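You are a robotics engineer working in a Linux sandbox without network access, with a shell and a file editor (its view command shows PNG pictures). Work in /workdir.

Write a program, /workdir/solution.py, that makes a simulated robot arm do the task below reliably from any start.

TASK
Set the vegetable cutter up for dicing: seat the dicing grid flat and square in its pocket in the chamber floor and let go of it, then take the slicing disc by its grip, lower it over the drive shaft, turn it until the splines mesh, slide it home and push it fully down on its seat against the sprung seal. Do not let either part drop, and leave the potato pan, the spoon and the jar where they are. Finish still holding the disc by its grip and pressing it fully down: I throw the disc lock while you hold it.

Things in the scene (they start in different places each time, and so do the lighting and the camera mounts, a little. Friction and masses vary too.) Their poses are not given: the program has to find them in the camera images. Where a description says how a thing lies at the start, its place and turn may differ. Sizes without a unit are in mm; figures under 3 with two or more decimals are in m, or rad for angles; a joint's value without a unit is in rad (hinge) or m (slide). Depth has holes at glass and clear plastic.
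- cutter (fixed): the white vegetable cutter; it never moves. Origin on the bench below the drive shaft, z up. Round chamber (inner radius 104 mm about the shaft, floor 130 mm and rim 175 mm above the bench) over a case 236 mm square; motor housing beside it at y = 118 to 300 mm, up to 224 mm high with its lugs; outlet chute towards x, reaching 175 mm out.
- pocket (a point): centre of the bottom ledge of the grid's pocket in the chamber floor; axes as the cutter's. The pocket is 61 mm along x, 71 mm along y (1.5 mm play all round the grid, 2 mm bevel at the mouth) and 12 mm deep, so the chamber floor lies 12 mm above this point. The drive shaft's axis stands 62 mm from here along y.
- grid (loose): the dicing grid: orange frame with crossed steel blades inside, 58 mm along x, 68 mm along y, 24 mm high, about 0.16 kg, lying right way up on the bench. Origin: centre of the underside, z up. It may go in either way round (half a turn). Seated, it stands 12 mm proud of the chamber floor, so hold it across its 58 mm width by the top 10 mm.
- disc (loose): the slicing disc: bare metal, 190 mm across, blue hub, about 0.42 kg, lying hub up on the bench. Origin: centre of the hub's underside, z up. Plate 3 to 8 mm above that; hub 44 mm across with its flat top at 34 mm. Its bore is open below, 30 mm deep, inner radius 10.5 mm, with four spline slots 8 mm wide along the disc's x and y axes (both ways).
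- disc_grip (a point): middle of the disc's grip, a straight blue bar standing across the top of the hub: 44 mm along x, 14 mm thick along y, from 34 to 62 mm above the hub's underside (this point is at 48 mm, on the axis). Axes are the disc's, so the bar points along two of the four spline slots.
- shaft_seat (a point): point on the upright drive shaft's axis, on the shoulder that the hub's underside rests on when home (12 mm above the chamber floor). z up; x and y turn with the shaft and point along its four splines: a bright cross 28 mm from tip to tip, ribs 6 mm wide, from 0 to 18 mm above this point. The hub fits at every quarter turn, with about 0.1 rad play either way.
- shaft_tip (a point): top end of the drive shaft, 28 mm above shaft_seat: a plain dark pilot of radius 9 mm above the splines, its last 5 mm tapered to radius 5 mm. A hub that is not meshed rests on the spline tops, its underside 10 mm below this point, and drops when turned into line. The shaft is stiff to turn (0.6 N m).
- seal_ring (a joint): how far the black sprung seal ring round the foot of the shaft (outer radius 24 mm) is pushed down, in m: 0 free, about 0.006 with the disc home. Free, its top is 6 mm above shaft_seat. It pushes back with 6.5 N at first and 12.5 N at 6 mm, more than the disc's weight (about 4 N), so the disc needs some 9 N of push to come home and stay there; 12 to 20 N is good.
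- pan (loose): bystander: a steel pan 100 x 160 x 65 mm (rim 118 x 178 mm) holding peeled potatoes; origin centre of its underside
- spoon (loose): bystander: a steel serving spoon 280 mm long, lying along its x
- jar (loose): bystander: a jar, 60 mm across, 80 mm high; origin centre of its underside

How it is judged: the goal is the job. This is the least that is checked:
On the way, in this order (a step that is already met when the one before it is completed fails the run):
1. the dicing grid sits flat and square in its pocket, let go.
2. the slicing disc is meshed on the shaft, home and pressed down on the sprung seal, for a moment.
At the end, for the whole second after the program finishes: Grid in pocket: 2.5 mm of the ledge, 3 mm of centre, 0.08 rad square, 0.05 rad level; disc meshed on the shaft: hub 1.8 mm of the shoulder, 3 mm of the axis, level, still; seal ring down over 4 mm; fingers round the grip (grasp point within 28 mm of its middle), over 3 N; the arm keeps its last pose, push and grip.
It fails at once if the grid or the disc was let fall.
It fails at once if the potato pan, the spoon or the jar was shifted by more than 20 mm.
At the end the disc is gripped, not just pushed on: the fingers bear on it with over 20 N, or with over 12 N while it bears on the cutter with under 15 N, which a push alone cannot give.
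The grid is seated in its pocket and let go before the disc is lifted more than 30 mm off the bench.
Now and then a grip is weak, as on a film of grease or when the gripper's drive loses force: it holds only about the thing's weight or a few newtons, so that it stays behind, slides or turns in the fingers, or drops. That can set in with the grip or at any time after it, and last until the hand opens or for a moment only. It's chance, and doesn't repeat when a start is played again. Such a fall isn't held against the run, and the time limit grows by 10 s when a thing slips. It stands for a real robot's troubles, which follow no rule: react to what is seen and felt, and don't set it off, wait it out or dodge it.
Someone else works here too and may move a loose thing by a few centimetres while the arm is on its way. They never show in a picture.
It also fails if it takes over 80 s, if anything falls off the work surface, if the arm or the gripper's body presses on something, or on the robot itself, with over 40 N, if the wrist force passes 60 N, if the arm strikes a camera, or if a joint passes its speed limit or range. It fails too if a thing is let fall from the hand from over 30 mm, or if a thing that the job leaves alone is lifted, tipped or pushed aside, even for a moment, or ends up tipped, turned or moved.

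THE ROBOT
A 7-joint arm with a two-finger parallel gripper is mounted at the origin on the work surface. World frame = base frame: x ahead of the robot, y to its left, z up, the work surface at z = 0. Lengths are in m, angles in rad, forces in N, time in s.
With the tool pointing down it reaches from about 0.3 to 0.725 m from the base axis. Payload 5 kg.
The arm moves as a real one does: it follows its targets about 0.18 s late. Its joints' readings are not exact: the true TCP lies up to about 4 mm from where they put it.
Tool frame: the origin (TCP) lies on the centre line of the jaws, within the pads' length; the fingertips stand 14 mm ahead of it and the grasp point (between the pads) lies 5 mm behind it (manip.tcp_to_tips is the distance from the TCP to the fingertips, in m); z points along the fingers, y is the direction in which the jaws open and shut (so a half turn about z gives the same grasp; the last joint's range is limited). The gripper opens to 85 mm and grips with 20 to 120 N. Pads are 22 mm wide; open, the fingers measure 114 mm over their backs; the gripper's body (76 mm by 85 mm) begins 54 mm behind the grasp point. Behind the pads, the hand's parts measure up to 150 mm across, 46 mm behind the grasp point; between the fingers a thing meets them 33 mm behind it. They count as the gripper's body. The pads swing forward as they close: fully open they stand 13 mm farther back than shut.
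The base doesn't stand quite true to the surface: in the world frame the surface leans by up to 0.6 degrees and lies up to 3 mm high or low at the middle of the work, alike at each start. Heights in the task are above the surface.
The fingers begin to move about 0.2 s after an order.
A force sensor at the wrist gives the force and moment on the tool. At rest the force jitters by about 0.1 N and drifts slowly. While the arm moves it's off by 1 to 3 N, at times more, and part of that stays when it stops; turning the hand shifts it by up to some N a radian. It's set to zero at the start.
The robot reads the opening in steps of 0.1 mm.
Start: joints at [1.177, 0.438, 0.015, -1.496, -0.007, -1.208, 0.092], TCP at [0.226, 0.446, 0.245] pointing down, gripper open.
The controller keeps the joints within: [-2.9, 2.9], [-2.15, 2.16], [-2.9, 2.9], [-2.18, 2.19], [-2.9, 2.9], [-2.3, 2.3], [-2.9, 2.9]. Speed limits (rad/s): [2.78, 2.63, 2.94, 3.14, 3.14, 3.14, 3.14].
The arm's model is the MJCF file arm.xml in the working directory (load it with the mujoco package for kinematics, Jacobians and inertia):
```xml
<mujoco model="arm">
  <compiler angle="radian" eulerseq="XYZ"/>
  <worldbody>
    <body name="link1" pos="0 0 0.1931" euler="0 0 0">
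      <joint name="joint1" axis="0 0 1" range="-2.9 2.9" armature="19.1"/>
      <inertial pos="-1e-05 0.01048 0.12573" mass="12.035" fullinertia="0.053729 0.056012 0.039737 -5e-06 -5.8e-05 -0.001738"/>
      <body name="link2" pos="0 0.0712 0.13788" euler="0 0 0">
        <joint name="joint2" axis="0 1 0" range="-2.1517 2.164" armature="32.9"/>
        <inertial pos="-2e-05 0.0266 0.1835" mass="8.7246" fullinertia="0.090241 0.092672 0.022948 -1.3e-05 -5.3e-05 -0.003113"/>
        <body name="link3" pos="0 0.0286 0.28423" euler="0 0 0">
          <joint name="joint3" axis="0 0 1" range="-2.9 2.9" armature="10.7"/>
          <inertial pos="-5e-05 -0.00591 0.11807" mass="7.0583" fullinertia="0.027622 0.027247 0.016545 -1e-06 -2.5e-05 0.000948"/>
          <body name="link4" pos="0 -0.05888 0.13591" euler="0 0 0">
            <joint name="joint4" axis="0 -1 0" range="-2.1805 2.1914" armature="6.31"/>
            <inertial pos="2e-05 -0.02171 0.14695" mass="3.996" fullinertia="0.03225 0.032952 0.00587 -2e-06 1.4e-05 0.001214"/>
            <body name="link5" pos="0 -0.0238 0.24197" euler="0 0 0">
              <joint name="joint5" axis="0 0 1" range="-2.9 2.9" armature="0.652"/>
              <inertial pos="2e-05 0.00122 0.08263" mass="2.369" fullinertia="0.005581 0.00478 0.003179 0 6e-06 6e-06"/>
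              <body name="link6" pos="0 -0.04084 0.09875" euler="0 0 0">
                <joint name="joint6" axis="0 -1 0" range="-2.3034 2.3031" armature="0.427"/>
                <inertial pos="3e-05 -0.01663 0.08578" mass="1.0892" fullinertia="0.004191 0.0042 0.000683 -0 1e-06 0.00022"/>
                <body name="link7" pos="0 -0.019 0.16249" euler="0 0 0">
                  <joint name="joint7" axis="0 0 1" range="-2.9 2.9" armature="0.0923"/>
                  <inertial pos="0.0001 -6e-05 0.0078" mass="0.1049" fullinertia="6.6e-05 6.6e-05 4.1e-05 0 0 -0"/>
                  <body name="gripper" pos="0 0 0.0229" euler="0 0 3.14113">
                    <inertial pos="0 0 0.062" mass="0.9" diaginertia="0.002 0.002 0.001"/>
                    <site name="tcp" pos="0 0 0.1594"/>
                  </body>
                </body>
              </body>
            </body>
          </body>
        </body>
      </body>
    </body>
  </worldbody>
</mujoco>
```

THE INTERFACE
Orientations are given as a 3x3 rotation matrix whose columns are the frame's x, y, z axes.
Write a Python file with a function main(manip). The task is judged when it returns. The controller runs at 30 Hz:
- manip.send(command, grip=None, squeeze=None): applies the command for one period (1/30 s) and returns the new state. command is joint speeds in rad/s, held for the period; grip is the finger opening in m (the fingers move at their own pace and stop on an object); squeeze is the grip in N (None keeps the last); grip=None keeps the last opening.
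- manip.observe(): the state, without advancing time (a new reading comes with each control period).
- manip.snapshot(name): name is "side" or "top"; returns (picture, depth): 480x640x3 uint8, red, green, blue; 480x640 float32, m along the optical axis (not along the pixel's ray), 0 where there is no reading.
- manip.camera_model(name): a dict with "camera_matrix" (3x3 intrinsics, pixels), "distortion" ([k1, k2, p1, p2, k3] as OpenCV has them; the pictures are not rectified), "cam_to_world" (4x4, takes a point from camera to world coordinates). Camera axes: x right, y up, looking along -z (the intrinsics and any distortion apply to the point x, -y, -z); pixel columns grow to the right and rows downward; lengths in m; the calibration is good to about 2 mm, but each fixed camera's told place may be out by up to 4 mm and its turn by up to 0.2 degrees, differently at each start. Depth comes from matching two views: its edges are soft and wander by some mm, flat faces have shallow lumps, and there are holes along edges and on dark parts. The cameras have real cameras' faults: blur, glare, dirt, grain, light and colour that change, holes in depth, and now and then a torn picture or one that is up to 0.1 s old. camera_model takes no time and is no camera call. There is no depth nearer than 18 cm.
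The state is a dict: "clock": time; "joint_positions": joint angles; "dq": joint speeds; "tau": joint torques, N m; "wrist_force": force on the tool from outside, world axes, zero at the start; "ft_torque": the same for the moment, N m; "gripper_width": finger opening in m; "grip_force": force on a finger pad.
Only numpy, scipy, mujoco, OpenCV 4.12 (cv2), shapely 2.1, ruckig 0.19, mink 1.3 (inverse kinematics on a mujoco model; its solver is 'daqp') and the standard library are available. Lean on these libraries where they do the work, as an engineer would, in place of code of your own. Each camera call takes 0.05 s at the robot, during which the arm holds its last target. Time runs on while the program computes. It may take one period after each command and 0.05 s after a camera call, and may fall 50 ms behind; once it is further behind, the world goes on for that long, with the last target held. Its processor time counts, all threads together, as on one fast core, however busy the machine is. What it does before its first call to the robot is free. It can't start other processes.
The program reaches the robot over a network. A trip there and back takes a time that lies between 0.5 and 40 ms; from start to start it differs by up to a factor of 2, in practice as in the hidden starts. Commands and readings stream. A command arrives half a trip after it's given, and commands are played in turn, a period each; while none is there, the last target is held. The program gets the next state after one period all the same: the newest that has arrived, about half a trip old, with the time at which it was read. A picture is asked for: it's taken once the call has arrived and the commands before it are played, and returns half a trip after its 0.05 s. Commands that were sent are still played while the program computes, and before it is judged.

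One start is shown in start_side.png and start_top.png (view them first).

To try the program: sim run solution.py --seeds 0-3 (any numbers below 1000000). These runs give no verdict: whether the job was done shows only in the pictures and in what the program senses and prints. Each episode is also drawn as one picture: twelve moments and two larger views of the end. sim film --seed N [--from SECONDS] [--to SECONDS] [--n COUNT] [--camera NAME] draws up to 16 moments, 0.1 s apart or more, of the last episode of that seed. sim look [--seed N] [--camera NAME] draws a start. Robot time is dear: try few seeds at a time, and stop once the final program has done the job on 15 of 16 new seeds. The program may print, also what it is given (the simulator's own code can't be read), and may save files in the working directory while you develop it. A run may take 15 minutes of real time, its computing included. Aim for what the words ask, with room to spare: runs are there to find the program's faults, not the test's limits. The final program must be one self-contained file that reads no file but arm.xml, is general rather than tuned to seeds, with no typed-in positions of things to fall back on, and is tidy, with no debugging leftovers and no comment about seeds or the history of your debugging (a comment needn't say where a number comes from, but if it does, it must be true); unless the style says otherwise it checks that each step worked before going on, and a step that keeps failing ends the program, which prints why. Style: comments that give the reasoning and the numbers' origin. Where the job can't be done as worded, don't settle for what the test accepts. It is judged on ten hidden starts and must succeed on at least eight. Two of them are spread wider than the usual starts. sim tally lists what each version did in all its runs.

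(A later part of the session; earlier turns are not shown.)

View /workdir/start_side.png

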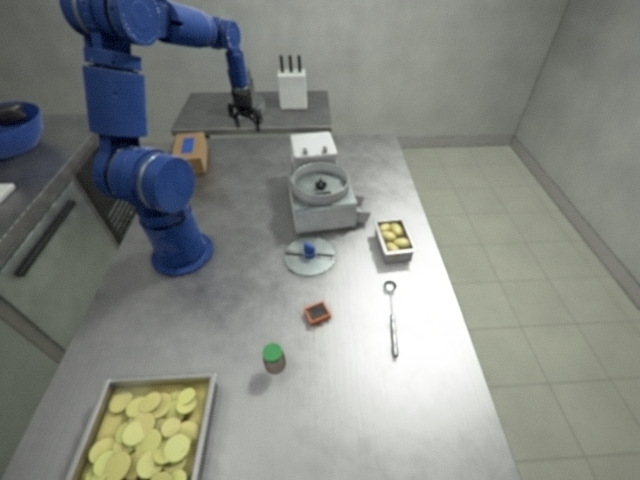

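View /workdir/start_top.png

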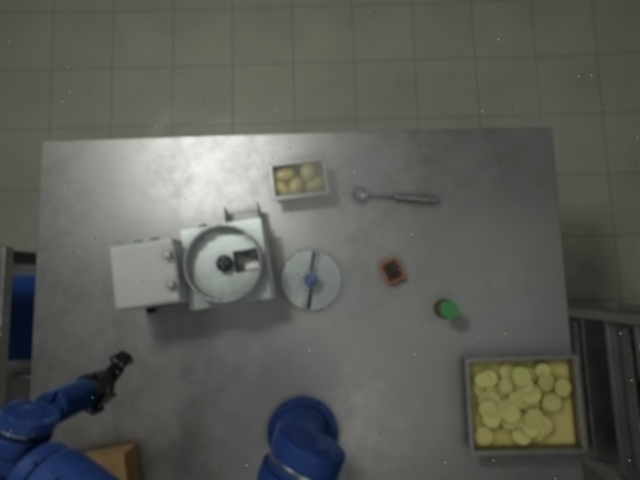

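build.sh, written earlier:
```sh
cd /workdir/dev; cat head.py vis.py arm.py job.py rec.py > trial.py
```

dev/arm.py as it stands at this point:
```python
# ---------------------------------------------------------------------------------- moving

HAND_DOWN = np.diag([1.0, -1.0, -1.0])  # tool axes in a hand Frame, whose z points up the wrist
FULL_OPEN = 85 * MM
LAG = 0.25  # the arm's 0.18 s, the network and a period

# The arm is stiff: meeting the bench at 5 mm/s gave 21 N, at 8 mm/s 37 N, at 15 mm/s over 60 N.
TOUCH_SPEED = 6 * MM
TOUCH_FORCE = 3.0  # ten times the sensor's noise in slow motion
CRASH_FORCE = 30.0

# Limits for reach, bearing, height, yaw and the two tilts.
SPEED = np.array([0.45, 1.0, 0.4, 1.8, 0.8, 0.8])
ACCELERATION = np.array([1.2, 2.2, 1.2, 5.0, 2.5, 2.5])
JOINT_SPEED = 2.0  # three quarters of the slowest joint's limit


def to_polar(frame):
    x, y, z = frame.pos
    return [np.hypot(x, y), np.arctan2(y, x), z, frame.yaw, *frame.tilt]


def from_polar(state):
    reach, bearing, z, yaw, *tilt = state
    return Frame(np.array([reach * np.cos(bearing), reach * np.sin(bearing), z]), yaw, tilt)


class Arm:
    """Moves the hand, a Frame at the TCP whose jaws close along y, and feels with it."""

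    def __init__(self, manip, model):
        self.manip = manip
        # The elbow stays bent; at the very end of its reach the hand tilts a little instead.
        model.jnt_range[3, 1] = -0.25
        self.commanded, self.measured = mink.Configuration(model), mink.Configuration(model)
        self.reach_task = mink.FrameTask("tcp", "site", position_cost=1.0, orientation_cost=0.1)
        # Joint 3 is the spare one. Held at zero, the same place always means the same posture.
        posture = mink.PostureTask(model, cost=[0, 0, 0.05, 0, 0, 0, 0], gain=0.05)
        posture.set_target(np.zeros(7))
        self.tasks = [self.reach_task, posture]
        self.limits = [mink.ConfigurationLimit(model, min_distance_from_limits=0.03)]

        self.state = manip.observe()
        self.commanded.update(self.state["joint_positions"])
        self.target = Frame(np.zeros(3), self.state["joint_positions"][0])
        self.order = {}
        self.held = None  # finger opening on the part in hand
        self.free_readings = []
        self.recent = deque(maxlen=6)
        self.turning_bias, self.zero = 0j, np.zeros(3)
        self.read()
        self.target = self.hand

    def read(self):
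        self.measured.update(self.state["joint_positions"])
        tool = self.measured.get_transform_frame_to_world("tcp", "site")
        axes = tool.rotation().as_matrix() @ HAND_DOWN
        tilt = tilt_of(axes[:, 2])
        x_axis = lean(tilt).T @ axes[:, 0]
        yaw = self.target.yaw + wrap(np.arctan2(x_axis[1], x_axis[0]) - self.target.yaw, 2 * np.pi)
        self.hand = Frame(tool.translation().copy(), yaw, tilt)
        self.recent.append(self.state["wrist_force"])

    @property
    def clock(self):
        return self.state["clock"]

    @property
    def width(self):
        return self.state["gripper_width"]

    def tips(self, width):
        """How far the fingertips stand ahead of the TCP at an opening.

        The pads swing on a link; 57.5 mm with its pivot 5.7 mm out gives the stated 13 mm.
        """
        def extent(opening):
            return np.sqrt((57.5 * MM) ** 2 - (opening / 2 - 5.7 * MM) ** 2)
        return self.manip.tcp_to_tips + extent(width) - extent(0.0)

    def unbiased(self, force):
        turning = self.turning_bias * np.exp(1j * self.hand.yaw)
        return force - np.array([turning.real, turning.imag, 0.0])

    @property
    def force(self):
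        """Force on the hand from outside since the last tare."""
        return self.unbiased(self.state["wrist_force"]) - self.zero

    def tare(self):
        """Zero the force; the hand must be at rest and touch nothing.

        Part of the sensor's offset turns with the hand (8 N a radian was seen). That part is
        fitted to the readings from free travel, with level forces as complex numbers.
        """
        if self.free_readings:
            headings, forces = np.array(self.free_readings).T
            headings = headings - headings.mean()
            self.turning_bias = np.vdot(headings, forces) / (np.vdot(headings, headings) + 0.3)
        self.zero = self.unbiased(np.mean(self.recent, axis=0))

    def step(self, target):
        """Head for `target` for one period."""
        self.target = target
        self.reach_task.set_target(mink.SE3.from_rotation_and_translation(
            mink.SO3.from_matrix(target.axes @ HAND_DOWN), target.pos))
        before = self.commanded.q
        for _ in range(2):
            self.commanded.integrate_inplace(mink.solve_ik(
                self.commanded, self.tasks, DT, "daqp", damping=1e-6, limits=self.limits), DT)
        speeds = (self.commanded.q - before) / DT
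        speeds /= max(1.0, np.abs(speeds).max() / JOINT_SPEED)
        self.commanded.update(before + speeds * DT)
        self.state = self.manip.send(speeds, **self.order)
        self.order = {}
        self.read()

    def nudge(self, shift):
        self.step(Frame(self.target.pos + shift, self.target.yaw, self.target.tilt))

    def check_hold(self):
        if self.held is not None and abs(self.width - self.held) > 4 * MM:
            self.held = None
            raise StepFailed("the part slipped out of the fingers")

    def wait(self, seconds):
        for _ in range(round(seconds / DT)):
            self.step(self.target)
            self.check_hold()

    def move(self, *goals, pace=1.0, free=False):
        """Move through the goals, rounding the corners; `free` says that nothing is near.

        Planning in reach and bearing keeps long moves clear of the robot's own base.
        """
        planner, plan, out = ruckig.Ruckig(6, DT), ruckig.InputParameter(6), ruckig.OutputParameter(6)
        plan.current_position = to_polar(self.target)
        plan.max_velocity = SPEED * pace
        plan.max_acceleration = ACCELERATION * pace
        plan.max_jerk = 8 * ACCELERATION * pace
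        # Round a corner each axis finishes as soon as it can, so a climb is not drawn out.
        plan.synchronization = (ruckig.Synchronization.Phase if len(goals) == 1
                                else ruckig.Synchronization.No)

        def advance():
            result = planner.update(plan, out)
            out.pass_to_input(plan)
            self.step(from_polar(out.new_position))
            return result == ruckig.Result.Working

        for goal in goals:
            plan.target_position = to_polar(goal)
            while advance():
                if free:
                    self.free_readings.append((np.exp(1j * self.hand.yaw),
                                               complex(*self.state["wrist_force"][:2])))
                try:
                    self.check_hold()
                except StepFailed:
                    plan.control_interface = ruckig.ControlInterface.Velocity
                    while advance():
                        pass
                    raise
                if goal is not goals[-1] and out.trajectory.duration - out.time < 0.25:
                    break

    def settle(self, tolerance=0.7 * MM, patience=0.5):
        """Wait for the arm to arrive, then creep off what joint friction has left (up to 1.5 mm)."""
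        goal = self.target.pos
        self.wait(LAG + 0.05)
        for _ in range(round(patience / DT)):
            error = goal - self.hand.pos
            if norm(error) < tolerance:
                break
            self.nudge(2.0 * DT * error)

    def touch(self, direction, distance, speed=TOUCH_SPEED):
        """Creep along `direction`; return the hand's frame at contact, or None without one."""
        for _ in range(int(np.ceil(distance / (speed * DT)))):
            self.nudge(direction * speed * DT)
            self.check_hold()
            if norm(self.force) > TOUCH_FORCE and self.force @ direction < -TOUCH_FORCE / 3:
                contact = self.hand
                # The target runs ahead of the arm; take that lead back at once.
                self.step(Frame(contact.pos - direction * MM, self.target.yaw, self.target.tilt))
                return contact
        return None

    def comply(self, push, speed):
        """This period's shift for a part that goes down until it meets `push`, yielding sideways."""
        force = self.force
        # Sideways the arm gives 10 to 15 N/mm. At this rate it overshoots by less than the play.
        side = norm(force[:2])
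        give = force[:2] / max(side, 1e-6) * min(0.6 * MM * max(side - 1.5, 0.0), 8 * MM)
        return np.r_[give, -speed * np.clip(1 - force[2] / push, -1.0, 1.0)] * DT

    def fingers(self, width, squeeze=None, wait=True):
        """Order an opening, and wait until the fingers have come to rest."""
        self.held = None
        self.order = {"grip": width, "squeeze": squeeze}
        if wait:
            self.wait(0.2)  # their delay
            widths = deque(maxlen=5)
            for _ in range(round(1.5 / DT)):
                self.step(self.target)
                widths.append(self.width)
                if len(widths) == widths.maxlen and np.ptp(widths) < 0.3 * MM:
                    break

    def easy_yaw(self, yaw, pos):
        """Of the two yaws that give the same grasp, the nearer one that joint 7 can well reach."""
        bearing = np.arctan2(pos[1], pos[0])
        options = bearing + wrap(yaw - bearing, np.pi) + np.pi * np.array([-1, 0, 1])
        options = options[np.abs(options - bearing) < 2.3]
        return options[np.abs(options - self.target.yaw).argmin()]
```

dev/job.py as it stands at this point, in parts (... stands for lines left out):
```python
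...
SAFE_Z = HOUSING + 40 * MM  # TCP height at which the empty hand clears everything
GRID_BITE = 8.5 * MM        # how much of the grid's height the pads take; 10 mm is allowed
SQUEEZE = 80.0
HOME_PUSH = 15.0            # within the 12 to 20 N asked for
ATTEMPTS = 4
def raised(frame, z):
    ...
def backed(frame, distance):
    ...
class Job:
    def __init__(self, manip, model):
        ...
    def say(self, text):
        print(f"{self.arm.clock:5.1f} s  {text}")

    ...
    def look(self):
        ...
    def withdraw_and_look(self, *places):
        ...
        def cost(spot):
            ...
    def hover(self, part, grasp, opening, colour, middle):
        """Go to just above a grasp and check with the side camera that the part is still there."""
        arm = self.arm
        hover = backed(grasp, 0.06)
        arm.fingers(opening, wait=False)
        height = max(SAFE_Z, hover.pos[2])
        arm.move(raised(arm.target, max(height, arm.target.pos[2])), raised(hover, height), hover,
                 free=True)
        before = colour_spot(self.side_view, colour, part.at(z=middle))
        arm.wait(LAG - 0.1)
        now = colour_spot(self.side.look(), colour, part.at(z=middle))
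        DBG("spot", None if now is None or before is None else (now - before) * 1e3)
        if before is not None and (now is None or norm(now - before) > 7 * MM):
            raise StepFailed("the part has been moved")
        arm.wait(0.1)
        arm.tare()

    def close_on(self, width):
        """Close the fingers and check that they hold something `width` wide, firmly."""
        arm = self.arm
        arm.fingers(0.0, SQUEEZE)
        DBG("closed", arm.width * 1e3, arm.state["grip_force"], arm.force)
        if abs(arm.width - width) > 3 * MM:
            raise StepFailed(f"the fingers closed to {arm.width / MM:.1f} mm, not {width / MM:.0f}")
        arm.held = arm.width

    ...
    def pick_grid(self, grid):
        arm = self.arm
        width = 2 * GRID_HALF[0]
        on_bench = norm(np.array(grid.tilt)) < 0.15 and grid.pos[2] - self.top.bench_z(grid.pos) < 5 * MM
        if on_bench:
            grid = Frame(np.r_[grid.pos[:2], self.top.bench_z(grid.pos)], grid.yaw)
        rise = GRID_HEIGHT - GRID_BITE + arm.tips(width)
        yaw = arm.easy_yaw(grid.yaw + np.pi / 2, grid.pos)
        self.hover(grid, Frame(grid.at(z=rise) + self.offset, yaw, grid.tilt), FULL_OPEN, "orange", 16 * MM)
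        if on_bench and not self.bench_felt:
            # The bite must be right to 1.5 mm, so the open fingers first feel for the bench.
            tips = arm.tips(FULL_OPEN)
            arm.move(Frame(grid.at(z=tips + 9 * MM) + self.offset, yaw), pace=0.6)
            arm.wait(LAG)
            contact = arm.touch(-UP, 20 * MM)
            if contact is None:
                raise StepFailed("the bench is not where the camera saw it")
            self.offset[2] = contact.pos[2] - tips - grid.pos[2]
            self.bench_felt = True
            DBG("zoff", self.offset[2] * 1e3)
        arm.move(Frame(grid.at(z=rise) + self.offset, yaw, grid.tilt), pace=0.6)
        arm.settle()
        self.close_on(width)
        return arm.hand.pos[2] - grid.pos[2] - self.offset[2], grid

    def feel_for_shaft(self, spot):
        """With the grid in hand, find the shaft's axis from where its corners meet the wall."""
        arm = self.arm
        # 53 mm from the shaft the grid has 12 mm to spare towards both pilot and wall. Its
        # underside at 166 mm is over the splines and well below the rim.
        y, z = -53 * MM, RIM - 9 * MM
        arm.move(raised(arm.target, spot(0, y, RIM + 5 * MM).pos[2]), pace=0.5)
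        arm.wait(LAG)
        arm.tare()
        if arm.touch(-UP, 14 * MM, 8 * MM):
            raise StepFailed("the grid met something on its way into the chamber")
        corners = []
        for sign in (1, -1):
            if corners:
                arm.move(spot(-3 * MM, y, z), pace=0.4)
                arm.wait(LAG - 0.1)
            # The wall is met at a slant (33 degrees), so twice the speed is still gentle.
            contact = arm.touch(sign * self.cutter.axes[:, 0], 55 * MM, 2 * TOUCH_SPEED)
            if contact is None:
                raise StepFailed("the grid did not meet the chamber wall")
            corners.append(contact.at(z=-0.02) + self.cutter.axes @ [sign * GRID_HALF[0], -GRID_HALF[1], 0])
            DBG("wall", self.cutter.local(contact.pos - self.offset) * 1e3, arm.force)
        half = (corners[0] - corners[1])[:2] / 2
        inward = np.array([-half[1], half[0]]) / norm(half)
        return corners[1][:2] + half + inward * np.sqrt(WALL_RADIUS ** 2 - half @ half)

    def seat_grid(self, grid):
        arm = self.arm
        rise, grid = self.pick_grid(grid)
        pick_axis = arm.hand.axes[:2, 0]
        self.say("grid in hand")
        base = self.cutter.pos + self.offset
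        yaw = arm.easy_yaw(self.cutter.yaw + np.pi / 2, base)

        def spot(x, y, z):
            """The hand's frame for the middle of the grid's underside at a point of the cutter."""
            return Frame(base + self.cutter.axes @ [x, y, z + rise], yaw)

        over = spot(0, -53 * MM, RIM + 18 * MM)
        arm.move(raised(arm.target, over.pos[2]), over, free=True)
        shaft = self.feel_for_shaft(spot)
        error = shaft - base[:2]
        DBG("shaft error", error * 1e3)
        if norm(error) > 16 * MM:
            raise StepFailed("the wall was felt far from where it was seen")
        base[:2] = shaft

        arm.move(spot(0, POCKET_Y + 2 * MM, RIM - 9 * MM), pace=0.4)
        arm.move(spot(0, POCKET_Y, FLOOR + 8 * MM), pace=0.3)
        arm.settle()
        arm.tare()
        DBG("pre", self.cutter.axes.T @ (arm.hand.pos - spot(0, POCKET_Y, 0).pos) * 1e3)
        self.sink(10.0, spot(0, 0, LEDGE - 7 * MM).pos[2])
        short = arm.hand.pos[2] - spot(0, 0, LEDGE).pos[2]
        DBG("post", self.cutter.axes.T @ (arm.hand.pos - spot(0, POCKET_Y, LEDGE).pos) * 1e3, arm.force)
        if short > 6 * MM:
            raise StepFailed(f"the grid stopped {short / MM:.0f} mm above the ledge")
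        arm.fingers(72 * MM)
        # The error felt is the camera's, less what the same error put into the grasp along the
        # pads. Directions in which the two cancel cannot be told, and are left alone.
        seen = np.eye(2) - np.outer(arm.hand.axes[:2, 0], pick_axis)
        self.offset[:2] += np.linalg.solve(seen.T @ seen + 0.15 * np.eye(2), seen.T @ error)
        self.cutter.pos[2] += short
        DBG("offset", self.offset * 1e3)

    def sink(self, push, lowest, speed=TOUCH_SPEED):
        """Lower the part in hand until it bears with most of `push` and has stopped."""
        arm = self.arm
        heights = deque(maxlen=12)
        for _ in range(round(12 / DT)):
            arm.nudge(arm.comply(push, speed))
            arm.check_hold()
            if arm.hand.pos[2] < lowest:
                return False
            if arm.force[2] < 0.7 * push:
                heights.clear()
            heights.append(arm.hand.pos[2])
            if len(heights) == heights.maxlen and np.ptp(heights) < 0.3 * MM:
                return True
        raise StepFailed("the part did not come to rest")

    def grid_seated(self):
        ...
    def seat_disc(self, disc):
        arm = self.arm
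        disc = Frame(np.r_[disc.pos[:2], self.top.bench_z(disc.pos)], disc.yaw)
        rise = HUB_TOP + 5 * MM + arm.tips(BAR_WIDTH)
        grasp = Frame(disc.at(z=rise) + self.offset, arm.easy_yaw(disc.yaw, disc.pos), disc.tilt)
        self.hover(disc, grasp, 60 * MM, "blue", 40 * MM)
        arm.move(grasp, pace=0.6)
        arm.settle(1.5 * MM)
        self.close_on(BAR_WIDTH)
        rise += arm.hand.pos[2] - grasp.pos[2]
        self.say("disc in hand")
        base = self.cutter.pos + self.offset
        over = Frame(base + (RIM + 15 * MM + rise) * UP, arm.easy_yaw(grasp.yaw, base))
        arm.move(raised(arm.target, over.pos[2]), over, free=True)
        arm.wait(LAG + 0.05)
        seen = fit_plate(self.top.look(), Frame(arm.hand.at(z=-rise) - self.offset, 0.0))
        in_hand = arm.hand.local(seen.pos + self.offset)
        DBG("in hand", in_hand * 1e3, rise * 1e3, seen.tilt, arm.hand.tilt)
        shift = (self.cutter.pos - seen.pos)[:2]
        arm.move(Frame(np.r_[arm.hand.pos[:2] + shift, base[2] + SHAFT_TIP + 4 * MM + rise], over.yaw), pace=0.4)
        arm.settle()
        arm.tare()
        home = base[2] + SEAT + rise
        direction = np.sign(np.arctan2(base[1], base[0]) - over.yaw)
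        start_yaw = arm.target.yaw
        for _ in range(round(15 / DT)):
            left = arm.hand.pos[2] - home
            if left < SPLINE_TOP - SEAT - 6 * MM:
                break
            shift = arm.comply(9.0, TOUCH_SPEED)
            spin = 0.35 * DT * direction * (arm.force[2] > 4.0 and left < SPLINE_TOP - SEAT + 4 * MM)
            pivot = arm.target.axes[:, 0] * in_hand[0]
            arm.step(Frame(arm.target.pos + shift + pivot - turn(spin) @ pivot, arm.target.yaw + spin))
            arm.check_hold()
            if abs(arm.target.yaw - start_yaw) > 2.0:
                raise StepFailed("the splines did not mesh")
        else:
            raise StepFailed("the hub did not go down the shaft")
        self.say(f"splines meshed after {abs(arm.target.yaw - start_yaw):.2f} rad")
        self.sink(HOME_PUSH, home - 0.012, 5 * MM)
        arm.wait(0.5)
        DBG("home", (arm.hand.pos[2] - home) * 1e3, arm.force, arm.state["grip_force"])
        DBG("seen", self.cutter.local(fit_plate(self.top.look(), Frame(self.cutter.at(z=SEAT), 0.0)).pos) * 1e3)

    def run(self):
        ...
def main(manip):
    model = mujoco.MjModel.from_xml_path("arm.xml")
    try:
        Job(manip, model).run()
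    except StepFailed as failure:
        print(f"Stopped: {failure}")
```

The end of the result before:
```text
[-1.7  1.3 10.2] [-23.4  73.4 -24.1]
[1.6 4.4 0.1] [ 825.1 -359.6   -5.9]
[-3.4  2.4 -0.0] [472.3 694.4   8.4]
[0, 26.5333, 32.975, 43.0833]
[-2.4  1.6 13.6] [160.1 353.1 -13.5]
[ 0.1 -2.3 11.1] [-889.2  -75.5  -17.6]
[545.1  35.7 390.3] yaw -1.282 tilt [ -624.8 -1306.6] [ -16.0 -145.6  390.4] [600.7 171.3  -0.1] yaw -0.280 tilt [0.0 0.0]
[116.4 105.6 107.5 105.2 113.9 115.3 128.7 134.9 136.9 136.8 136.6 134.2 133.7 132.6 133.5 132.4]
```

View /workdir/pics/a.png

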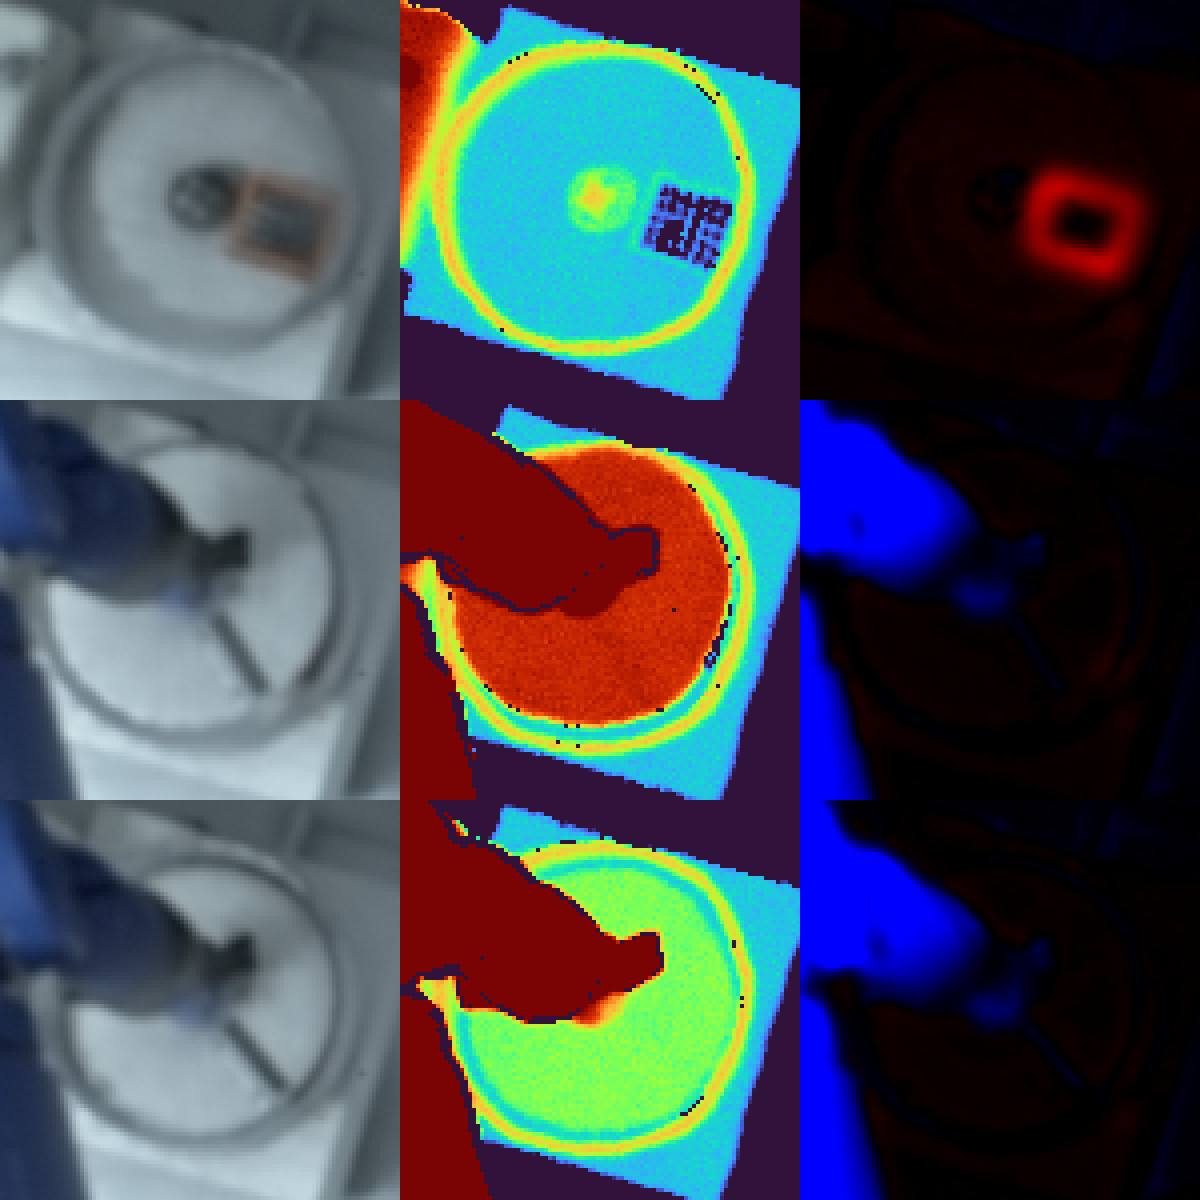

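```bash
cd /workdir/dev; python - <<'E'
s=open('arm.py').read()
s=s.replace("TOUCH_SPEED = 6 * MM\n","TOUCH_SPEED = 5 * MM\n")
s=s.replace("CRASH_FORCE = 30.0\n","SENSOR_BACK = 0.165  # from the TCP to the force sensor, as the moments of sideways touches show\n")
s=s.replace("""        self.held = None  # finger opening on the part in hand
""","""        self.held = None  # finger opening on the part in hand
        self.grip_forces = deque(maxlen=3)
""")
s=s.replace("self.turning_bias, self.zero = 0j, np.zeros(3)","self.turning_bias, self.zero, self.zero_moment = 0j, np.zeros(3), np.zeros(3)")
s=s.replace("""        self.recent.append(self.state["wrist_force"])
""","""        self.recent.append((self.state["wrist_force"], self.state["ft_torque"]))
        self.grip_forces.append(self.state["grip_force"])
""")
s=s.replace("""        self.zero = self.unbiased(np.mean(self.recent, axis=0))
""","""        force, self.zero_moment = np.mean(self.recent, axis=0)
        self.zero = self.unbiased(force)

    def bearing_point(self, depth):
        \"\"\"Where, seen from above and from the TCP, a face `depth` below the TCP is borne up.\"\"\"
        force, moment = np.mean(self.recent, axis=0)
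        force, moment = self.unbiased(force) - self.zero, moment - self.zero_moment
        moment = moment - np.cross(-(SENSOR_BACK + depth) * self.hand.axes[:, 2], force)
        return np.array([-moment[1], moment[0]]) / max(force[2], 1.0)
""")
a=s.index("    def check_hold");b=s.index("    def wait")
s=s[:a]+'''    def check_hold(self):
        if self.held is None:
            return
        if abs(self.width - self.held) > 5 * MM:
            self.held = None
            raise StepFailed("the part slipped out of the fingers")
        if self.firm and max(self.grip_forces) < WEAK_GRIP:
            self.firm = False
            raise StepFailed("the grip has gone weak")

'''+s[b:]
s=s.replace("        self.grip_forces = deque(maxlen=3)\n","        self.firm = False  # whether that grip has been firm so far\n        self.grip_forces = deque(maxlen=3)\n")
s=s.replace("SENSOR_BACK =","WEAK_GRIP = 12.0     # well under the gripper's least setting\nSENSOR_BACK =")
a=s.index("    def touch");b=s.index("    def comply")
s=s[:a]+'''    def touch(self, direction, distance, speed=TOUCH_SPEED):
        """Creep along `direction`; return the hand's frame where contact began, or None."""
        began = self.hand
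        for _ in range(int(np.ceil(distance / (speed * DT)))):
            self.nudge(direction * speed * DT)
            self.check_hold()
            if norm(self.force) < TOUCH_FORCE / 2 or self.force @ direction > 0:
                began = self.hand
            elif norm(self.force) > TOUCH_FORCE:
                # The target runs ahead of the arm; take that lead back at once.
                self.step(Frame(began.pos - direction * MM, self.target.yaw, self.target.tilt))
                return began
        return None

'''+s[b:]
open('arm.py','w').write(s)
E
cat > job.py <<'E'
# ---------------------------------------------------------------------------------- the job

SAFE_Z = HOUSING + 40 * MM  # TCP height at which the empty hand clears everything
GRID_BITE = 8.5 * MM        # how much of the grid's height the pads take; 10 mm is allowed
# The pads swing forward as they squeeze: closing with 80 N pressed a part on the bench with up
# to 55 N. So the fingers close gently, and squeeze hard once the part is on its way up.
GENTLE, FIRM = 25.0, 70.0
HOME_FORCE = 20.0           # on seal and shoulder: the disc's 4 N and a push of 16 N
ATTEMPTS = 4


def raised(frame, z):
    return Frame(np.r_[frame.pos[:2], z], frame.yaw, frame.tilt)


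def backed(frame, distance):
    return Frame(frame.at(z=distance), frame.yaw, frame.tilt)


class Job:
    def __init__(self, manip, model):
        self.top, self.side = Camera(manip, "top"), Camera(manip, "side")
        self.arm = Arm(manip, model)
        self.look()
        self.cutter = find_cutter(self.view, self.top)
        # What to add to a point seen by the top camera to get the arm's reading there.
        self.offset = np.zeros(3)
        self.bench_felt = False
        self.resting = None  # the hand's frame with the part in it standing on the bench
        self.engaged = False  # whether the part in hand is down in its place and can be left there

    def say(self, text):
        print(f"{self.arm.clock:5.1f} s  {text}")

    # ---- looking, fetching and putting down

    def look(self):
        self.view, self.side_view = self.top.look(), self.side.look()

    def withdraw_and_look(self, *places):
        """Draw the hand in until it hides none of `places` from the top camera, and look."""
        arm = self.arm
        here = to_polar(arm.target)
        spots = [from_polar([0.31, bearing, 0.30, bearing + here[3] - here[1], 0, 0])
                 for bearing in np.linspace(-1.1, 1.1, 23)]

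        def cost(spot):
            eye = self.top.origin
            hidden = (eye + (spot.pos - eye) * eye[2] / (eye[2] - spot.pos[2]))[:2]
            gap = min(norm(hidden - place[:2]) for place in places)
            return abs(to_polar(spot)[1] - here[1]) + 50 * max(0.23 - gap, 0.0)

        arm.move(raised(arm.target, max(here[2], SAFE_Z - 0.02)), min(spots, key=cost), free=True)
        arm.wait(0.1)
        self.look()

    def on_bench(self, part):
        """The part's frame set true on the bench if it lies there, else None."""
        z = self.top.bench_z(part.pos)
        if norm(np.array(part.tilt)) < 0.1 and part.pos[2] - z < 5 * MM:
            return Frame(np.r_[part.pos[:2], z], part.yaw)
        return None

    def hover(self, grasp, opening, colour, middle):
        """Go to just above a grasp and check with the side camera that the part is still there."""
        arm = self.arm
        hover = backed(grasp, 0.05)
        arm.fingers(opening, wait=False)
        height = max(SAFE_Z, hover.pos[2])
        arm.move(raised(arm.target, max(height, arm.target.pos[2])), raised(hover, height), hover,
                 free=True)
        arm.wait(LAG - 0.1)
        before = colour_spot(self.side_view, colour, middle)
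        now = colour_spot(self.side.look(), colour, middle)
        DBG("spot", None if now is None or before is None else (now - before) * 1e3)
        if before is not None and (now is None or norm(now - before) > 9 * MM):
            raise StepFailed("the part has been moved")
        arm.wait(0.1)
        arm.tare()

    def close_on(self, width):
        """Close the fingers and check that they hold something `width` wide, firmly."""
        arm = self.arm
        for _ in range(2):
            arm.fingers(0.0, GENTLE)
            DBG("closed", arm.width * 1e3, arm.state["grip_force"], arm.force)
            if abs(arm.width - width) > 3 * MM:
                raise StepFailed(f"the fingers closed to {arm.width / MM:.1f} mm, "
                                 f"not {width / MM:.0f}")
            if min(arm.grip_forces) > WEAK_GRIP:
                arm.held, arm.firm = arm.width, True
                return
            self.say("the grip is weak: gripping afresh")
            arm.fingers(width + 15 * MM)
        raise StepFailed("the grip stays weak")

    def carry(self, over):
        """Lift the part straight up, squeezing harder, and take it across at that height."""
        arm = self.arm
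        arm.order = {"grip": 0.0, "squeeze": FIRM}
        arm.move(raised(arm.target, max(over.pos[2], arm.target.pos[2] + 0.02)), over, free=True)

    def sink(self, push, lowest, steer=None):
        """Lower the part in hand until it bears with about `push` and has stopped.

        `steer` may return a sideways speed to use in place of yielding.
        """
        arm = self.arm
        heights = deque(maxlen=10)
        for _ in range(round(10 / DT)):
            shift = arm.comply(push, 6 * MM)
            sideways = steer() if steer else None
            if sideways is not None:
                shift[:2] = sideways * DT
            arm.nudge(shift)
            arm.check_hold()
            if arm.hand.pos[2] < lowest:
                raise StepFailed("the part met nothing where it should have")
            if arm.force[2] < 0.8 * push or sideways is not None:
                heights.clear()
            heights.append(arm.hand.pos[2])
            if len(heights) == heights.maxlen and np.ptp(heights) < 0.3 * MM:
                return
        raise StepFailed("the part did not come to rest")

    def free_the_hand(self):
        """After a failed step: put a part that is still in hand back on the bench, and open."""
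        arm = self.arm
        try:
            if arm.held is not None and not self.engaged and self.resting is not None:
                arm.firm = False
                over = raised(self.resting, self.resting.pos[2] + RIM + 18 * MM)
                # It may hang lower in the fingers than it did, so the last of the way is felt.
                low = backed(self.resting, 12 * MM)
                if norm((arm.target.pos - over.pos)[:2]) > 0.01:
                    arm.move(raised(arm.target, over.pos[2]), over, low, free=True)
                else:
                    arm.move(low)
                arm.wait(LAG + 0.15)
                arm.tare()
                arm.touch(-UP, 20 * MM, 7 * MM)
        except StepFailed as failure:
            self.say(f"while putting it down: {failure}")
        if arm.width > 5 * MM:
            arm.fingers(min(max(arm.width + 15 * MM, 40 * MM), FULL_OPEN))
        self.engaged = False

    # ---- the grid

    def pick_grid(self, grid):
        """Grip the grid; return how far its underside is below the TCP."""
        arm = self.arm
        width = 2 * GRID_HALF[0]
        flat = self.on_bench(grid)
        grid = flat or grid
        yaw = arm.easy_yaw(grid.yaw + np.pi / 2, grid.pos)

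        def hand_at(height):
            return Frame(grid.at(z=height) + self.offset, yaw, grid.tilt)

        rise = GRID_HEIGHT - GRID_BITE + arm.tips(width)
        self.hover(hand_at(rise), FULL_OPEN, "orange", grid.at(z=16 * MM))
        if flat and not self.bench_felt:
            # The bite must be right to 1.5 mm, so the open fingers first feel for the bench.
            tips = arm.tips(FULL_OPEN)
            arm.move(hand_at(tips + 9 * MM), pace=0.6)
            arm.wait(LAG)
            contact = arm.touch(-UP, 20 * MM)
            if contact is None:
                raise StepFailed("the bench is not where the camera saw it")
            self.offset[2] = contact.pos[2] - tips - grid.pos[2]
            self.bench_felt = True
            DBG("zoff", self.offset[2] * 1e3)
        arm.move(hand_at(rise), pace=0.6)
        arm.settle()
        self.close_on(width)
        if flat:
            self.resting = arm.hand
        return grid.local(arm.hand.pos - self.offset)[2]

    def feel_for_shaft(self, spot, depth):
        """With the grid in hand, find the shaft's axis from where its corners meet the wall."""
        arm = self.arm
        # 53 mm from the shaft the grid has 12 mm to spare towards both pilot and wall. Its
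        # underside at 166 mm is over the splines and well below the rim.
        y, z = -53 * MM, RIM - 9 * MM
        arm.move(spot(0, y, RIM + 5 * MM), pace=0.5)
        arm.wait(LAG)
        arm.tare()
        if arm.touch(-UP, 14 * MM, 8 * MM):
            raise StepFailed("the grid met something on its way into the chamber")
        corners = []
        for sign in (1, -1):
            if corners:
                arm.move(spot(-3 * MM, y, z), pace=0.3)
                arm.wait(LAG - 0.1)
            # The wall is met at a slant (33 degrees), so this speed is still gentle.
            contact = arm.touch(sign * self.cutter.axes[:, 0], 55 * MM, 13 * MM)
            if contact is None:
                raise StepFailed("the grid did not meet the chamber wall")
            corners.append(contact.at(z=-depth) + self.cutter.axes[:, :2] @ (GRID_HALF * [sign, -1]))
            DBG("wall", self.cutter.local(contact.pos - self.offset) * 1e3, arm.force)
        half = (corners[0] - corners[1])[:2] / 2
        inward = np.array([-half[1], half[0]]) / norm(half)
        return corners[1][:2] + half + inward * np.sqrt((WALL_RADIUS + 1 * MM) ** 2 - half @ half)

    def seat_grid(self, grid):
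        arm = self.arm
        rise = self.pick_grid(grid)
        pick_axis = arm.hand.axes[:2, 0]
        self.say("grid in hand")
        base = self.cutter.pos + self.offset
        yaw = arm.easy_yaw(self.cutter.yaw + np.pi / 2, base)

        def spot(x, y, z):
            """The hand's frame for the middle of the grid's underside at a point of the cutter."""
            return Frame(base + self.cutter.axes @ [x, y, z + rise], yaw)

        self.carry(spot(0, -53 * MM, RIM + 18 * MM))
        shaft = self.feel_for_shaft(spot, rise)
        error = shaft - base[:2]
        DBG("shaft error", error * 1e3)
        if norm(error) > 16 * MM:
            raise StepFailed("the wall was felt far from where it was seen")
        base[:2] = shaft

        arm.move(spot(0, POCKET_Y + 2 * MM, RIM - 9 * MM), pace=0.3)
        arm.firm = False  # from here on the grid is best left to go on down, however weak the grip
        arm.move(spot(0, POCKET_Y, FLOOR + 7 * MM), pace=0.3)
        arm.settle()
        arm.tare()
        ledge = spot(0, POCKET_Y, LEDGE).pos
        DBG("pre", self.cutter.axes.T @ (arm.hand.pos - ledge) * 1e3)

        def steer():
            """Caught on the pocket's mouth, slide away from the edge that bears."""
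            if arm.force[2] < TOUCH_FORCE or arm.hand.pos[2] - ledge[2] < 6 * MM:
                return None
            if norm((arm.hand.pos - ledge)[:2]) > 7 * MM:
                raise StepFailed("the grid does not find the pocket")
            bearing = arm.bearing_point(rise)
            return -4 * MM * bearing / max(norm(bearing), 10 * MM)

        self.sink(8.0, ledge[2] - 8 * MM, steer)
        DBG("post", self.cutter.axes.T @ (arm.hand.pos - ledge) * 1e3, arm.force)
        self.engaged = True
        low = arm.hand.pos[2] - ledge[2]
        CALIB(self, ledge)
        arm.fingers(72 * MM)
        self.engaged = False
        # The error felt is the camera's, less what the same error put into the grasp along the
        # pads. Directions in which the two cancel cannot be told, and are left alone.
        seen = np.eye(2) - np.outer(arm.hand.axes[:2, 0], pick_axis)
        self.offset[:2] += np.linalg.solve(seen.T @ seen + 0.15 * np.eye(2), seen.T @ error)
        self.offset[2] += low
        DBG("offset", self.offset * 1e3)

    def grid_is_seated(self):
        """Whether the top camera sees orange round the pocket, and none of it standing too high."""
        view, pocket = self.view, self.cutter.at(y=POCKET_Y, z=FLOOR + 8 * MM)
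        middle = colour_spot(view, "orange", pocket)
        if middle is None or norm(middle - pocket) > 7 * MM:
            DBG("not seated", middle)
            return False
        clear = (view.near(pocket, 0.05) & view.near(self.cutter.pos, WALL_RADIUS - 7 * MM)
                 & ~view.near(self.cutter.pos, 30 * MM))
        heights = view.height[clear]
        proud = np.percentile(heights, 98) - FLOOR
        DBG("seated?", self.cutter.axes.T @ (middle - pocket) * 1e3, proud * 1e3)
        # Seated, it stands 12 mm proud; caught on the pocket's mouth, 22 mm or more.
        return proud < 14 * MM

    # ---- the disc

    def pick_disc(self, disc):
        """Grip the bar, fingertips just over the hub; return how far its underside is below the TCP.

        Held so, the push goes into the hub's top even if the pads slide.
        """
        arm = self.arm
        yaw = arm.easy_yaw(disc.yaw, disc.pos)
        on_hub = HUB_TOP + arm.tips(BAR_WIDTH)
        grasp = Frame(disc.at(z=on_hub + 6 * MM) + self.offset, yaw, disc.tilt)
        self.hover(grasp, 60 * MM, "blue", disc.at(z=40 * MM))
        arm.move(grasp, pace=0.6)
        arm.fingers(BAR_WIDTH + 12 * MM, GENTLE)
        arm.tare()
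        up = grasp.axes[:, 2]
        contact = arm.touch(-up, 16 * MM)
        if contact is None:
            raise StepFailed("the fingertips did not meet the hub")
        DBG("hub", (contact.pos - grasp.pos) @ up * 1e3 + 6)
        for _ in range(round(1.5 / DT)):
            arm.nudge(up * TOUCH_SPEED * DT)
            if arm.force @ up < TOUCH_FORCE and (arm.hand.pos - contact.pos) @ up > 0:
                break
        arm.step(Frame(contact.pos + up * MM, yaw, disc.tilt))
        self.close_on(BAR_WIDTH)
        DBG("gap", (arm.hand.pos - contact.pos) @ up * 1e3)
        return on_hub + (arm.hand.pos - contact.pos) @ up

    def see_held_disc(self, rise):
        self.arm.wait(LAG)
        return fit_plate(self.top.look(), Frame(self.arm.hand.at(z=-rise) - self.offset, 0.0))

    def mesh(self, home, eccentric):
        """Press lightly, and turn about the disc's axis for as long as the splines hold it up."""
        arm = self.arm
        start = arm.target.yaw
        direction = 1 if to_polar(arm.target)[1] > start else -1  # towards joint 7's middle
        for _ in range(round(14 / DT)):
            height = SEAT + arm.hand.pos[2] - home
            if height < (SPLINE_TOP + SEAL_TOP) / 2:
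                self.say(f"splines meshed after turning {abs(arm.target.yaw - start):.2f} rad")
                return
            self.engaged = height < SPLINE_TOP + 4 * MM
            # The force drops as the slots come into line. At this rate the hand runs on by
            # 0.09 rad after that, to the middle of their 0.2 rad of play.
            spin = 0.35 * DT * direction if self.engaged and arm.force[2] > 4.0 else 0.0
            pivot = arm.target.axes[:, 0] * eccentric
            shift = arm.comply(9.0, 6 * MM) + pivot - turn(spin) @ pivot
            arm.step(Frame(arm.target.pos + shift, arm.target.yaw + spin))
            arm.check_hold()
            if abs(arm.target.yaw - start) > np.pi / 2 + 0.4:
                raise StepFailed("the splines did not mesh in more than a quarter turn")
        raise StepFailed("the hub did not go down the shaft")

    def seat_disc(self, disc):
        arm = self.arm
        flat = self.on_bench(disc)
        place = self.cutter.local(disc.pos)
        on_shaft = norm(place[:2]) < 6 * MM and place[2] < SPLINE_TOP + 4 * MM and not flat
        if on_shaft:
            disc = Frame(disc.pos, disc.yaw)
        rise = self.pick_disc(flat or disc)
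        self.say("disc in hand")
        base = self.cutter.pos + self.offset
        if on_shaft:
            self.engaged = True
            eccentric = arm.hand.local(base)[0]
            arm.order = {"grip": 0.0, "squeeze": FIRM}
            arm.move(backed(arm.target, 4 * MM), pace=0.4)
        else:
            if flat:
                self.resting = arm.hand
            over = Frame(base + (RIM + 15 * MM + rise) * UP, arm.easy_yaw(arm.target.yaw, base))
            self.carry(over)
            # Seen by the same camera at nearly the same pixels, disc and rim share its errors.
            seen = self.see_held_disc(rise)
            eccentric, _, below = arm.hand.local(seen.pos + self.offset)
            DBG("in hand", arm.hand.local(seen.pos + self.offset) * 1e3, rise * 1e3, seen.tilt, arm.hand.tilt)
            if abs(below + rise) > 5 * MM or norm(seen.tilt - arm.hand.tilt) > 0.06:
                raise StepFailed("the disc has shifted in the fingers")
            centred = arm.hand.pos + self.cutter.pos - seen.pos
            arm.move(Frame(np.r_[centred[:2], base[2] + SHAFT_TIP + 3 * MM + rise], over.yaw), pace=0.4)
        arm.settle()
        arm.wait(0.1)
        arm.tare()
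        home = base[2] + SEAT + rise
        self.mesh(home, eccentric)
        self.engaged = True
        self.sink(HOME_FORCE, home - 8 * MM)

        seen = self.cutter.local(self.see_held_disc(rise).pos)
        arm.wait(0.2)
        DBG("home", (arm.hand.pos[2] - home) * 1e3, arm.force, arm.state["grip_force"], seen * 1e3)
        if arm.hand.pos[2] - home > 4 * MM or seen[2] - SEAT > 5 * MM:
            raise StepFailed("the disc stopped short of its seat")
        if arm.force[2] < 15.0 or min(arm.grip_forces) < GENTLE:
            raise StepFailed("the push or the grip did not last")

    # ---- the whole

    def run(self):
        grid, disc = find_grid(self.view), find_disc(self.view)
        DBG("cutter", self.cutter.pos, round(self.cutter.yaw, 2), "grid", grid.pos, "disc", disc.pos)
        for attempt in range(ATTEMPTS + 1):
            if attempt and self.grid_is_seated():
                break
            if attempt == ATTEMPTS:
                raise StepFailed(f"the grid is not seated after {ATTEMPTS} attempts")
            try:
                grid = find_grid(self.view)
                DBG("grid", self.cutter.local(grid.pos) * 1e3, grid.tilt)
                self.seat_grid(grid)
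                places = [disc.pos]
            except StepFailed as failure:
                self.say(f"grid: {failure}")
                places = [grid.pos]
                self.free_the_hand()
            self.withdraw_and_look(self.arm.hand.pos, *places)
        self.say("grid seated and let go")

        self.resting = None
        for _ in range(ATTEMPTS):
            try:
                disc = find_disc(self.view)
                DBG("disc", self.cutter.local(disc.pos) * 1e3, disc.tilt)
                self.seat_disc(disc)
                self.say("disc home, gripped and pressed down: ready for the lock")
                return
            except StepFailed as failure:
                self.say(f"disc: {failure}")
                self.free_the_hand()
            self.withdraw_and_look(self.arm.hand.pos, disc.pos)
        raise StepFailed(f"the disc is not home after {ATTEMPTS} attempts")


def main(manip):
    cv2.setNumThreads(1)  # processor time counts, and idle threads would add to it
    model = mujoco.MjModel.from_xml_path("arm.xml")
    try:
        Job(manip, model).run()
    except StepFailed as failure:
        print(f"Stopped: {failure}")
E
cat >> rec.py <<'E'
def CALIB(job,ledge):
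    if not DO_CALIB: return
    arm=job.arm; c=arm.hand.pos+3*MM*UP; ax=job.cutter.axes; yaw=arm.target.yaw; out=[]
    arm.move(Frame(c+UP*MM,yaw),pace=.4); arm.wait(.4)
    for i in (0,1):
        for sg in (1,-1):
            k=arm.touch(sg*ax[:,i],12*MM,5*MM); out.append(np.nan if k is None else (ax.T@(k.pos-ledge))[i]*1e3)
            arm.move(Frame(c,yaw),pace=.4); arm.wait(.4)
    DBG('CALIB',np.array(out),'mid',np.array([out[0]+out[1],out[2]+out[3]])/2)
    job.sink(8.,0)
DO_CALIB=True
E
sh build.sh; cd ..; sim run dev/trial.py --seeds 1-4
```

```text
seed 1: stopped at 8.86 s: the force at the wrist passed 60 N (8.86 s, 0.56 s of it while the program computed)
  peaks (forces smoothed over 0.04 s; joint_speed as a share of its limit): {'wrist_N': 61.84, 'joint_speed': 0.36}
  printed:
    log 868a6
         [0.0] cutter [ 0.66  0.27 -0.  ] 0.22 grid [ 0.43  0.01 -0.  ] disc [ 0.36 -0.24 -0.  ]
         [0.0] grid [-278.46 -199.     -2.52] [-0.    0.02]
         [3.6] spot [ 2.73 -3.51 -0.  ]
         [6.9] zoff 0.7274446356102877
         [8.8] closed 57.348 23.279060125350952 [-1.93  1.86 25.93]
      8.8 s  grid in hand
seed 2: stopped at 53.27 s: the program stopped with an error, or used up its computing time (53.27 s, 0.78 s of it while the program computed)
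  peaks (forces smoothed over 0.04 s; joint_speed as a share of its limit): {'wrist_N': 48.62, 'joint_speed': 0.63}; upsets: ['grid was moved 19 mm at 3.4 s']
  printed:
    Traceback (most recent call last):
      File "/workdir/dev/trial.py", line 1007, in main
        _main(rec)
        ~~~~~^^^^^
      File "/workdir/dev/trial.py", line 978, in main
        Job(manip, model).run()
        ~~~~~~~~~~~~~~~~~~~~~^^
      File "/workdir/dev/trial.py", line 970, in run
        self.withdraw_and_look(self.arm.hand.pos, disc.pos)
        ~~~~~~~~~~~~~~~~~~~~~~^^^^^^^^^^^^^^^^^^^^^^^^^^^^^
      File "/workdir/dev/trial.py", line 620, in withdraw_and_look
        self.look()
        ~~~~~~~~~^^
      File "/workdir/dev/trial.py", line 603, in look
        self.view, self.side_view = self.top.look(), self.side.look()
                                                     ~~~~~~~~~~~~~~^^
      File "/workdir/dev/trial.py", line 159, in look
        shots = [self.manip.snapshot(self.name) for _ in range(3)]
                 ~~~~~~~~~~~~~~~~~~~^^^^^^^^^^^
      File "/workdir/dev/trial.py", line 999, in snapshot
        r=s.m.snapshot(n); s.w('shot',(n,_T[0],r)); return r
                           ~~~^^^^^^^^^^^^^^^^^^^^
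      File "/workdir/dev/trial.py", line 995, in w
        def w(s,k,v): _pk.dump((k,v),s.f); s.f.flush()
                      ~~~~~~~~^^^^^^^^^^^
    OSError: [Errno 27] File too large
    log 4b2fc
         [0.0] cutter [ 0.46  0.18 -0.  ] 0.06 grid [ 0.53 -0.07 -0.  ] disc [ 0.58 -0.26  0.  ]
         [0.0] grid [  55.44 -258.89    0.71] [-0.02 -0.04]
         [3.9] spot [ 16.51 -12.91   0.  ]
      3.9 s  grid: the part has been moved
         [6.3] not seated None
         [6.3] grid [  70.68 -268.63    0.71] [-0.02 -0.04]
         [8.5] spot [-1.02 -5.27  0.  ]
         [12.2] zoff -0.7565701876124558
         [13.6] closed 57.465999999999994 23.864778578281403 [-2.89  3.26 13.2 ]
     13.6 s  grid in hand
         [20.7] wall [ 35.33 -52.62 192.09] [-3.55  3.36  0.11]
         [25.6] wall [-49.19 -53.13 192.29] [2.71 2.89 0.11]
         [25.6] shaft error [ -6.53 -10.18]
         [27.6] pre [ 0.31  0.56 19.27]
         [33.5] post [1.84 1.16 1.42] [-6.16  4.84 36.84]
         [38.6] CALIB [1.86 1.1  1.16 1.1 ] mid [1.48 1.13]
         [40.6] offset [-7.26 -5.44  0.66]
         [42.1] seated? [-0.17  4.22 -0.  ] 9.640813
     42.1 s  grid seated and let go
         [42.1] disc [  94.15 -452.74    4.67] [-0.   -0.01]
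         [44.8] spot [ 0.01 -0.75  0.  ]
         [48.5] hub -2.6934029161107187
         [50.5] closed 17.936 40.41359605762409 [ 2.91  9.62 42.88]
     50.5 s  disc: the fingers closed to 17.9 mm, not 14
seed 3: stopped at 47.67 s: the program stopped with an error, or used up its computing time (47.67 s, 0.96 s of it while the program computed)
  peaks (forces smoothed over 0.04 s; joint_speed as a share of its limit): {'wrist_N': 37.27, 'joint_speed': 0.6}; upsets: ['grid was moved 25 mm at 3.5 s']
  printed:
    Traceback (most recent call last):
      File "/workdir/dev/trial.py", line 1007, in main
        _main(rec)
        ~~~~~^^^^^
      File "/workdir/dev/trial.py", line 978, in main
        Job(manip, model).run()
        ~~~~~~~~~~~~~~~~~~~~~^^
      File "/workdir/dev/trial.py", line 956, in run
        self.withdraw_and_look(self.arm.hand.pos, *places)
        ~~~~~~~~~~~~~~~~~~~~~~^^^^^^^^^^^^^^^^^^^^^^^^^^^^
      File "/workdir/dev/trial.py", line 620, in withdraw_and_look
        self.look()
        ~~~~~~~~~^^
      File "/workdir/dev/trial.py", line 603, in look
        self.view, self.side_view = self.top.look(), self.side.look()
                                                     ~~~~~~~~~~~~~~^^
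      File "/workdir/dev/trial.py", line 159, in look
        shots = [self.manip.snapshot(self.name) for _ in range(3)]
                 ~~~~~~~~~~~~~~~~~~~^^^^^^^^^^^
      File "/workdir/dev/trial.py", line 999, in snapshot
        r=s.m.snapshot(n); s.w('shot',(n,_T[0],r)); return r
                           ~~~^^^^^^^^^^^^^^^^^^^^
      File "/workdir/dev/trial.py", line 995, in w
        def w(s,k,v): _pk.dump((k,v),s.f); s.f.flush()
                      ~~~~~~~~^^^^^^^^^^^
    OSError: [Errno 27] File too large
    log 39486
         [0.0] cutter [0.52 0.29 0.  ] 0.03 grid [ 0.48 -0.48  0.01] disc [ 0.55 -0.12  0.  ]
         [0.0] grid [ -59.55 -769.7     7.14] [-0.05 -0.02]
         [4.6] spot [-10.     9.97  -0.  ]
      4.6 s  grid: the part has been moved
         [7.2] not seated None
         [7.2] grid [ -70.76 -746.83    7.31] [-0.04 -0.03]
         [9.8] spot [-0.79 -2.41  0.  ]
         [14.6] zoff -6.286367708971759
         [16.5] closed 57.348 25.643102824687958 [ 0.17  2.37 20.67]
     16.5 s  grid in hand
         [23.7] wall [ 26.18 -52.57 192.05] [-3.74  3.78  0.15]
         [27.0] wall [-30.85 -53.43 192.33] [2.77 3.09 0.02]
         [27.0] shaft error [-2.99  0.77]
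         [28.9] pre [ 0.25  0.42 19.38]
         [32.5] post [ 0.07 -1.44  2.91] [-5.88  0.42 15.41]
         [37.7] CALIB [-0.    0.01 -1.51 -1.47] mid [ 0.   -1.49]
         [38.5] offset [-2.46 -0.01 -3.38]
         [40.1] not seated [0.51 0.24 0.14]
         [40.1] grid [-16.5  -60.86 166.07] [-0.94 -0.16]
         [42.9] spot [-0.49  0.54  0.  ]
         [45.3] closed 0.0 0.0 [-0.17  0.09  0.24]
     45.3 s  grid: the fingers closed to 0.0 mm, not 58
seed 4: stopped at 37.43 s: the force at the wrist passed 60 N (37.43 s, 0.42 s of it while the program computed)
  peaks (forces smoothed over 0.04 s; joint_speed as a share of its limit): {'wrist_N': 90.1, 'joint_speed': 0.67}
  printed:
    log 3332f
         [0.0] cutter [ 0.53  0.28 -0.01] -0.26 grid [ 0.52 -0.38 -0.  ] disc [ 0.5  -0.03 -0.  ]
         [0.0] grid [ 151.59 -641.08    5.19] [-0.   -0.02]
         [4.0] spot [-3.03 -2.57  0.  ]
         [7.2] zoff 1.5873755281962802
         [8.6] closed 57.23 25.938729643821716 [-0.71  0.55  4.62]
      8.6 s  grid in hand
         [16.0] wall [ 30.19 -53.14 192.22] [-3.37  5.42  0.43]
         [19.7] wall [-35.03 -52.51 192.25] [3.69 2.41 0.59]
         [19.7] shaft error [-2.34 -1.23]
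         [21.6] pre [-0.02  0.6  19.27]
         [25.1] post [ 1.13 -0.61  1.4 ] [-2.59  0.45 12.01]
         [30.9] CALIB [ 1.93 -0.66  1.17 -1.76] mid [ 0.64 -0.29]
         [32.5] offset [-1.26 -0.49  2.98]
         [34.1] not seated [0.52 0.23 0.13]
         [34.1] grid [ -6.58 -49.94 161.95] [-0.42  0.78]
         [36.5] spot [1.49 5.71 0.  ]
seed 1 drawn, picture: /workdir/pics/film_14_1.png
seed 2 drawn, picture: /workdir/pics/film_14_2.png
seed 3 drawn, picture: /workdir/pics/film_14_3.png
seed 4 drawn, picture: /workdir/pics/film_14_4.png
4 run
```

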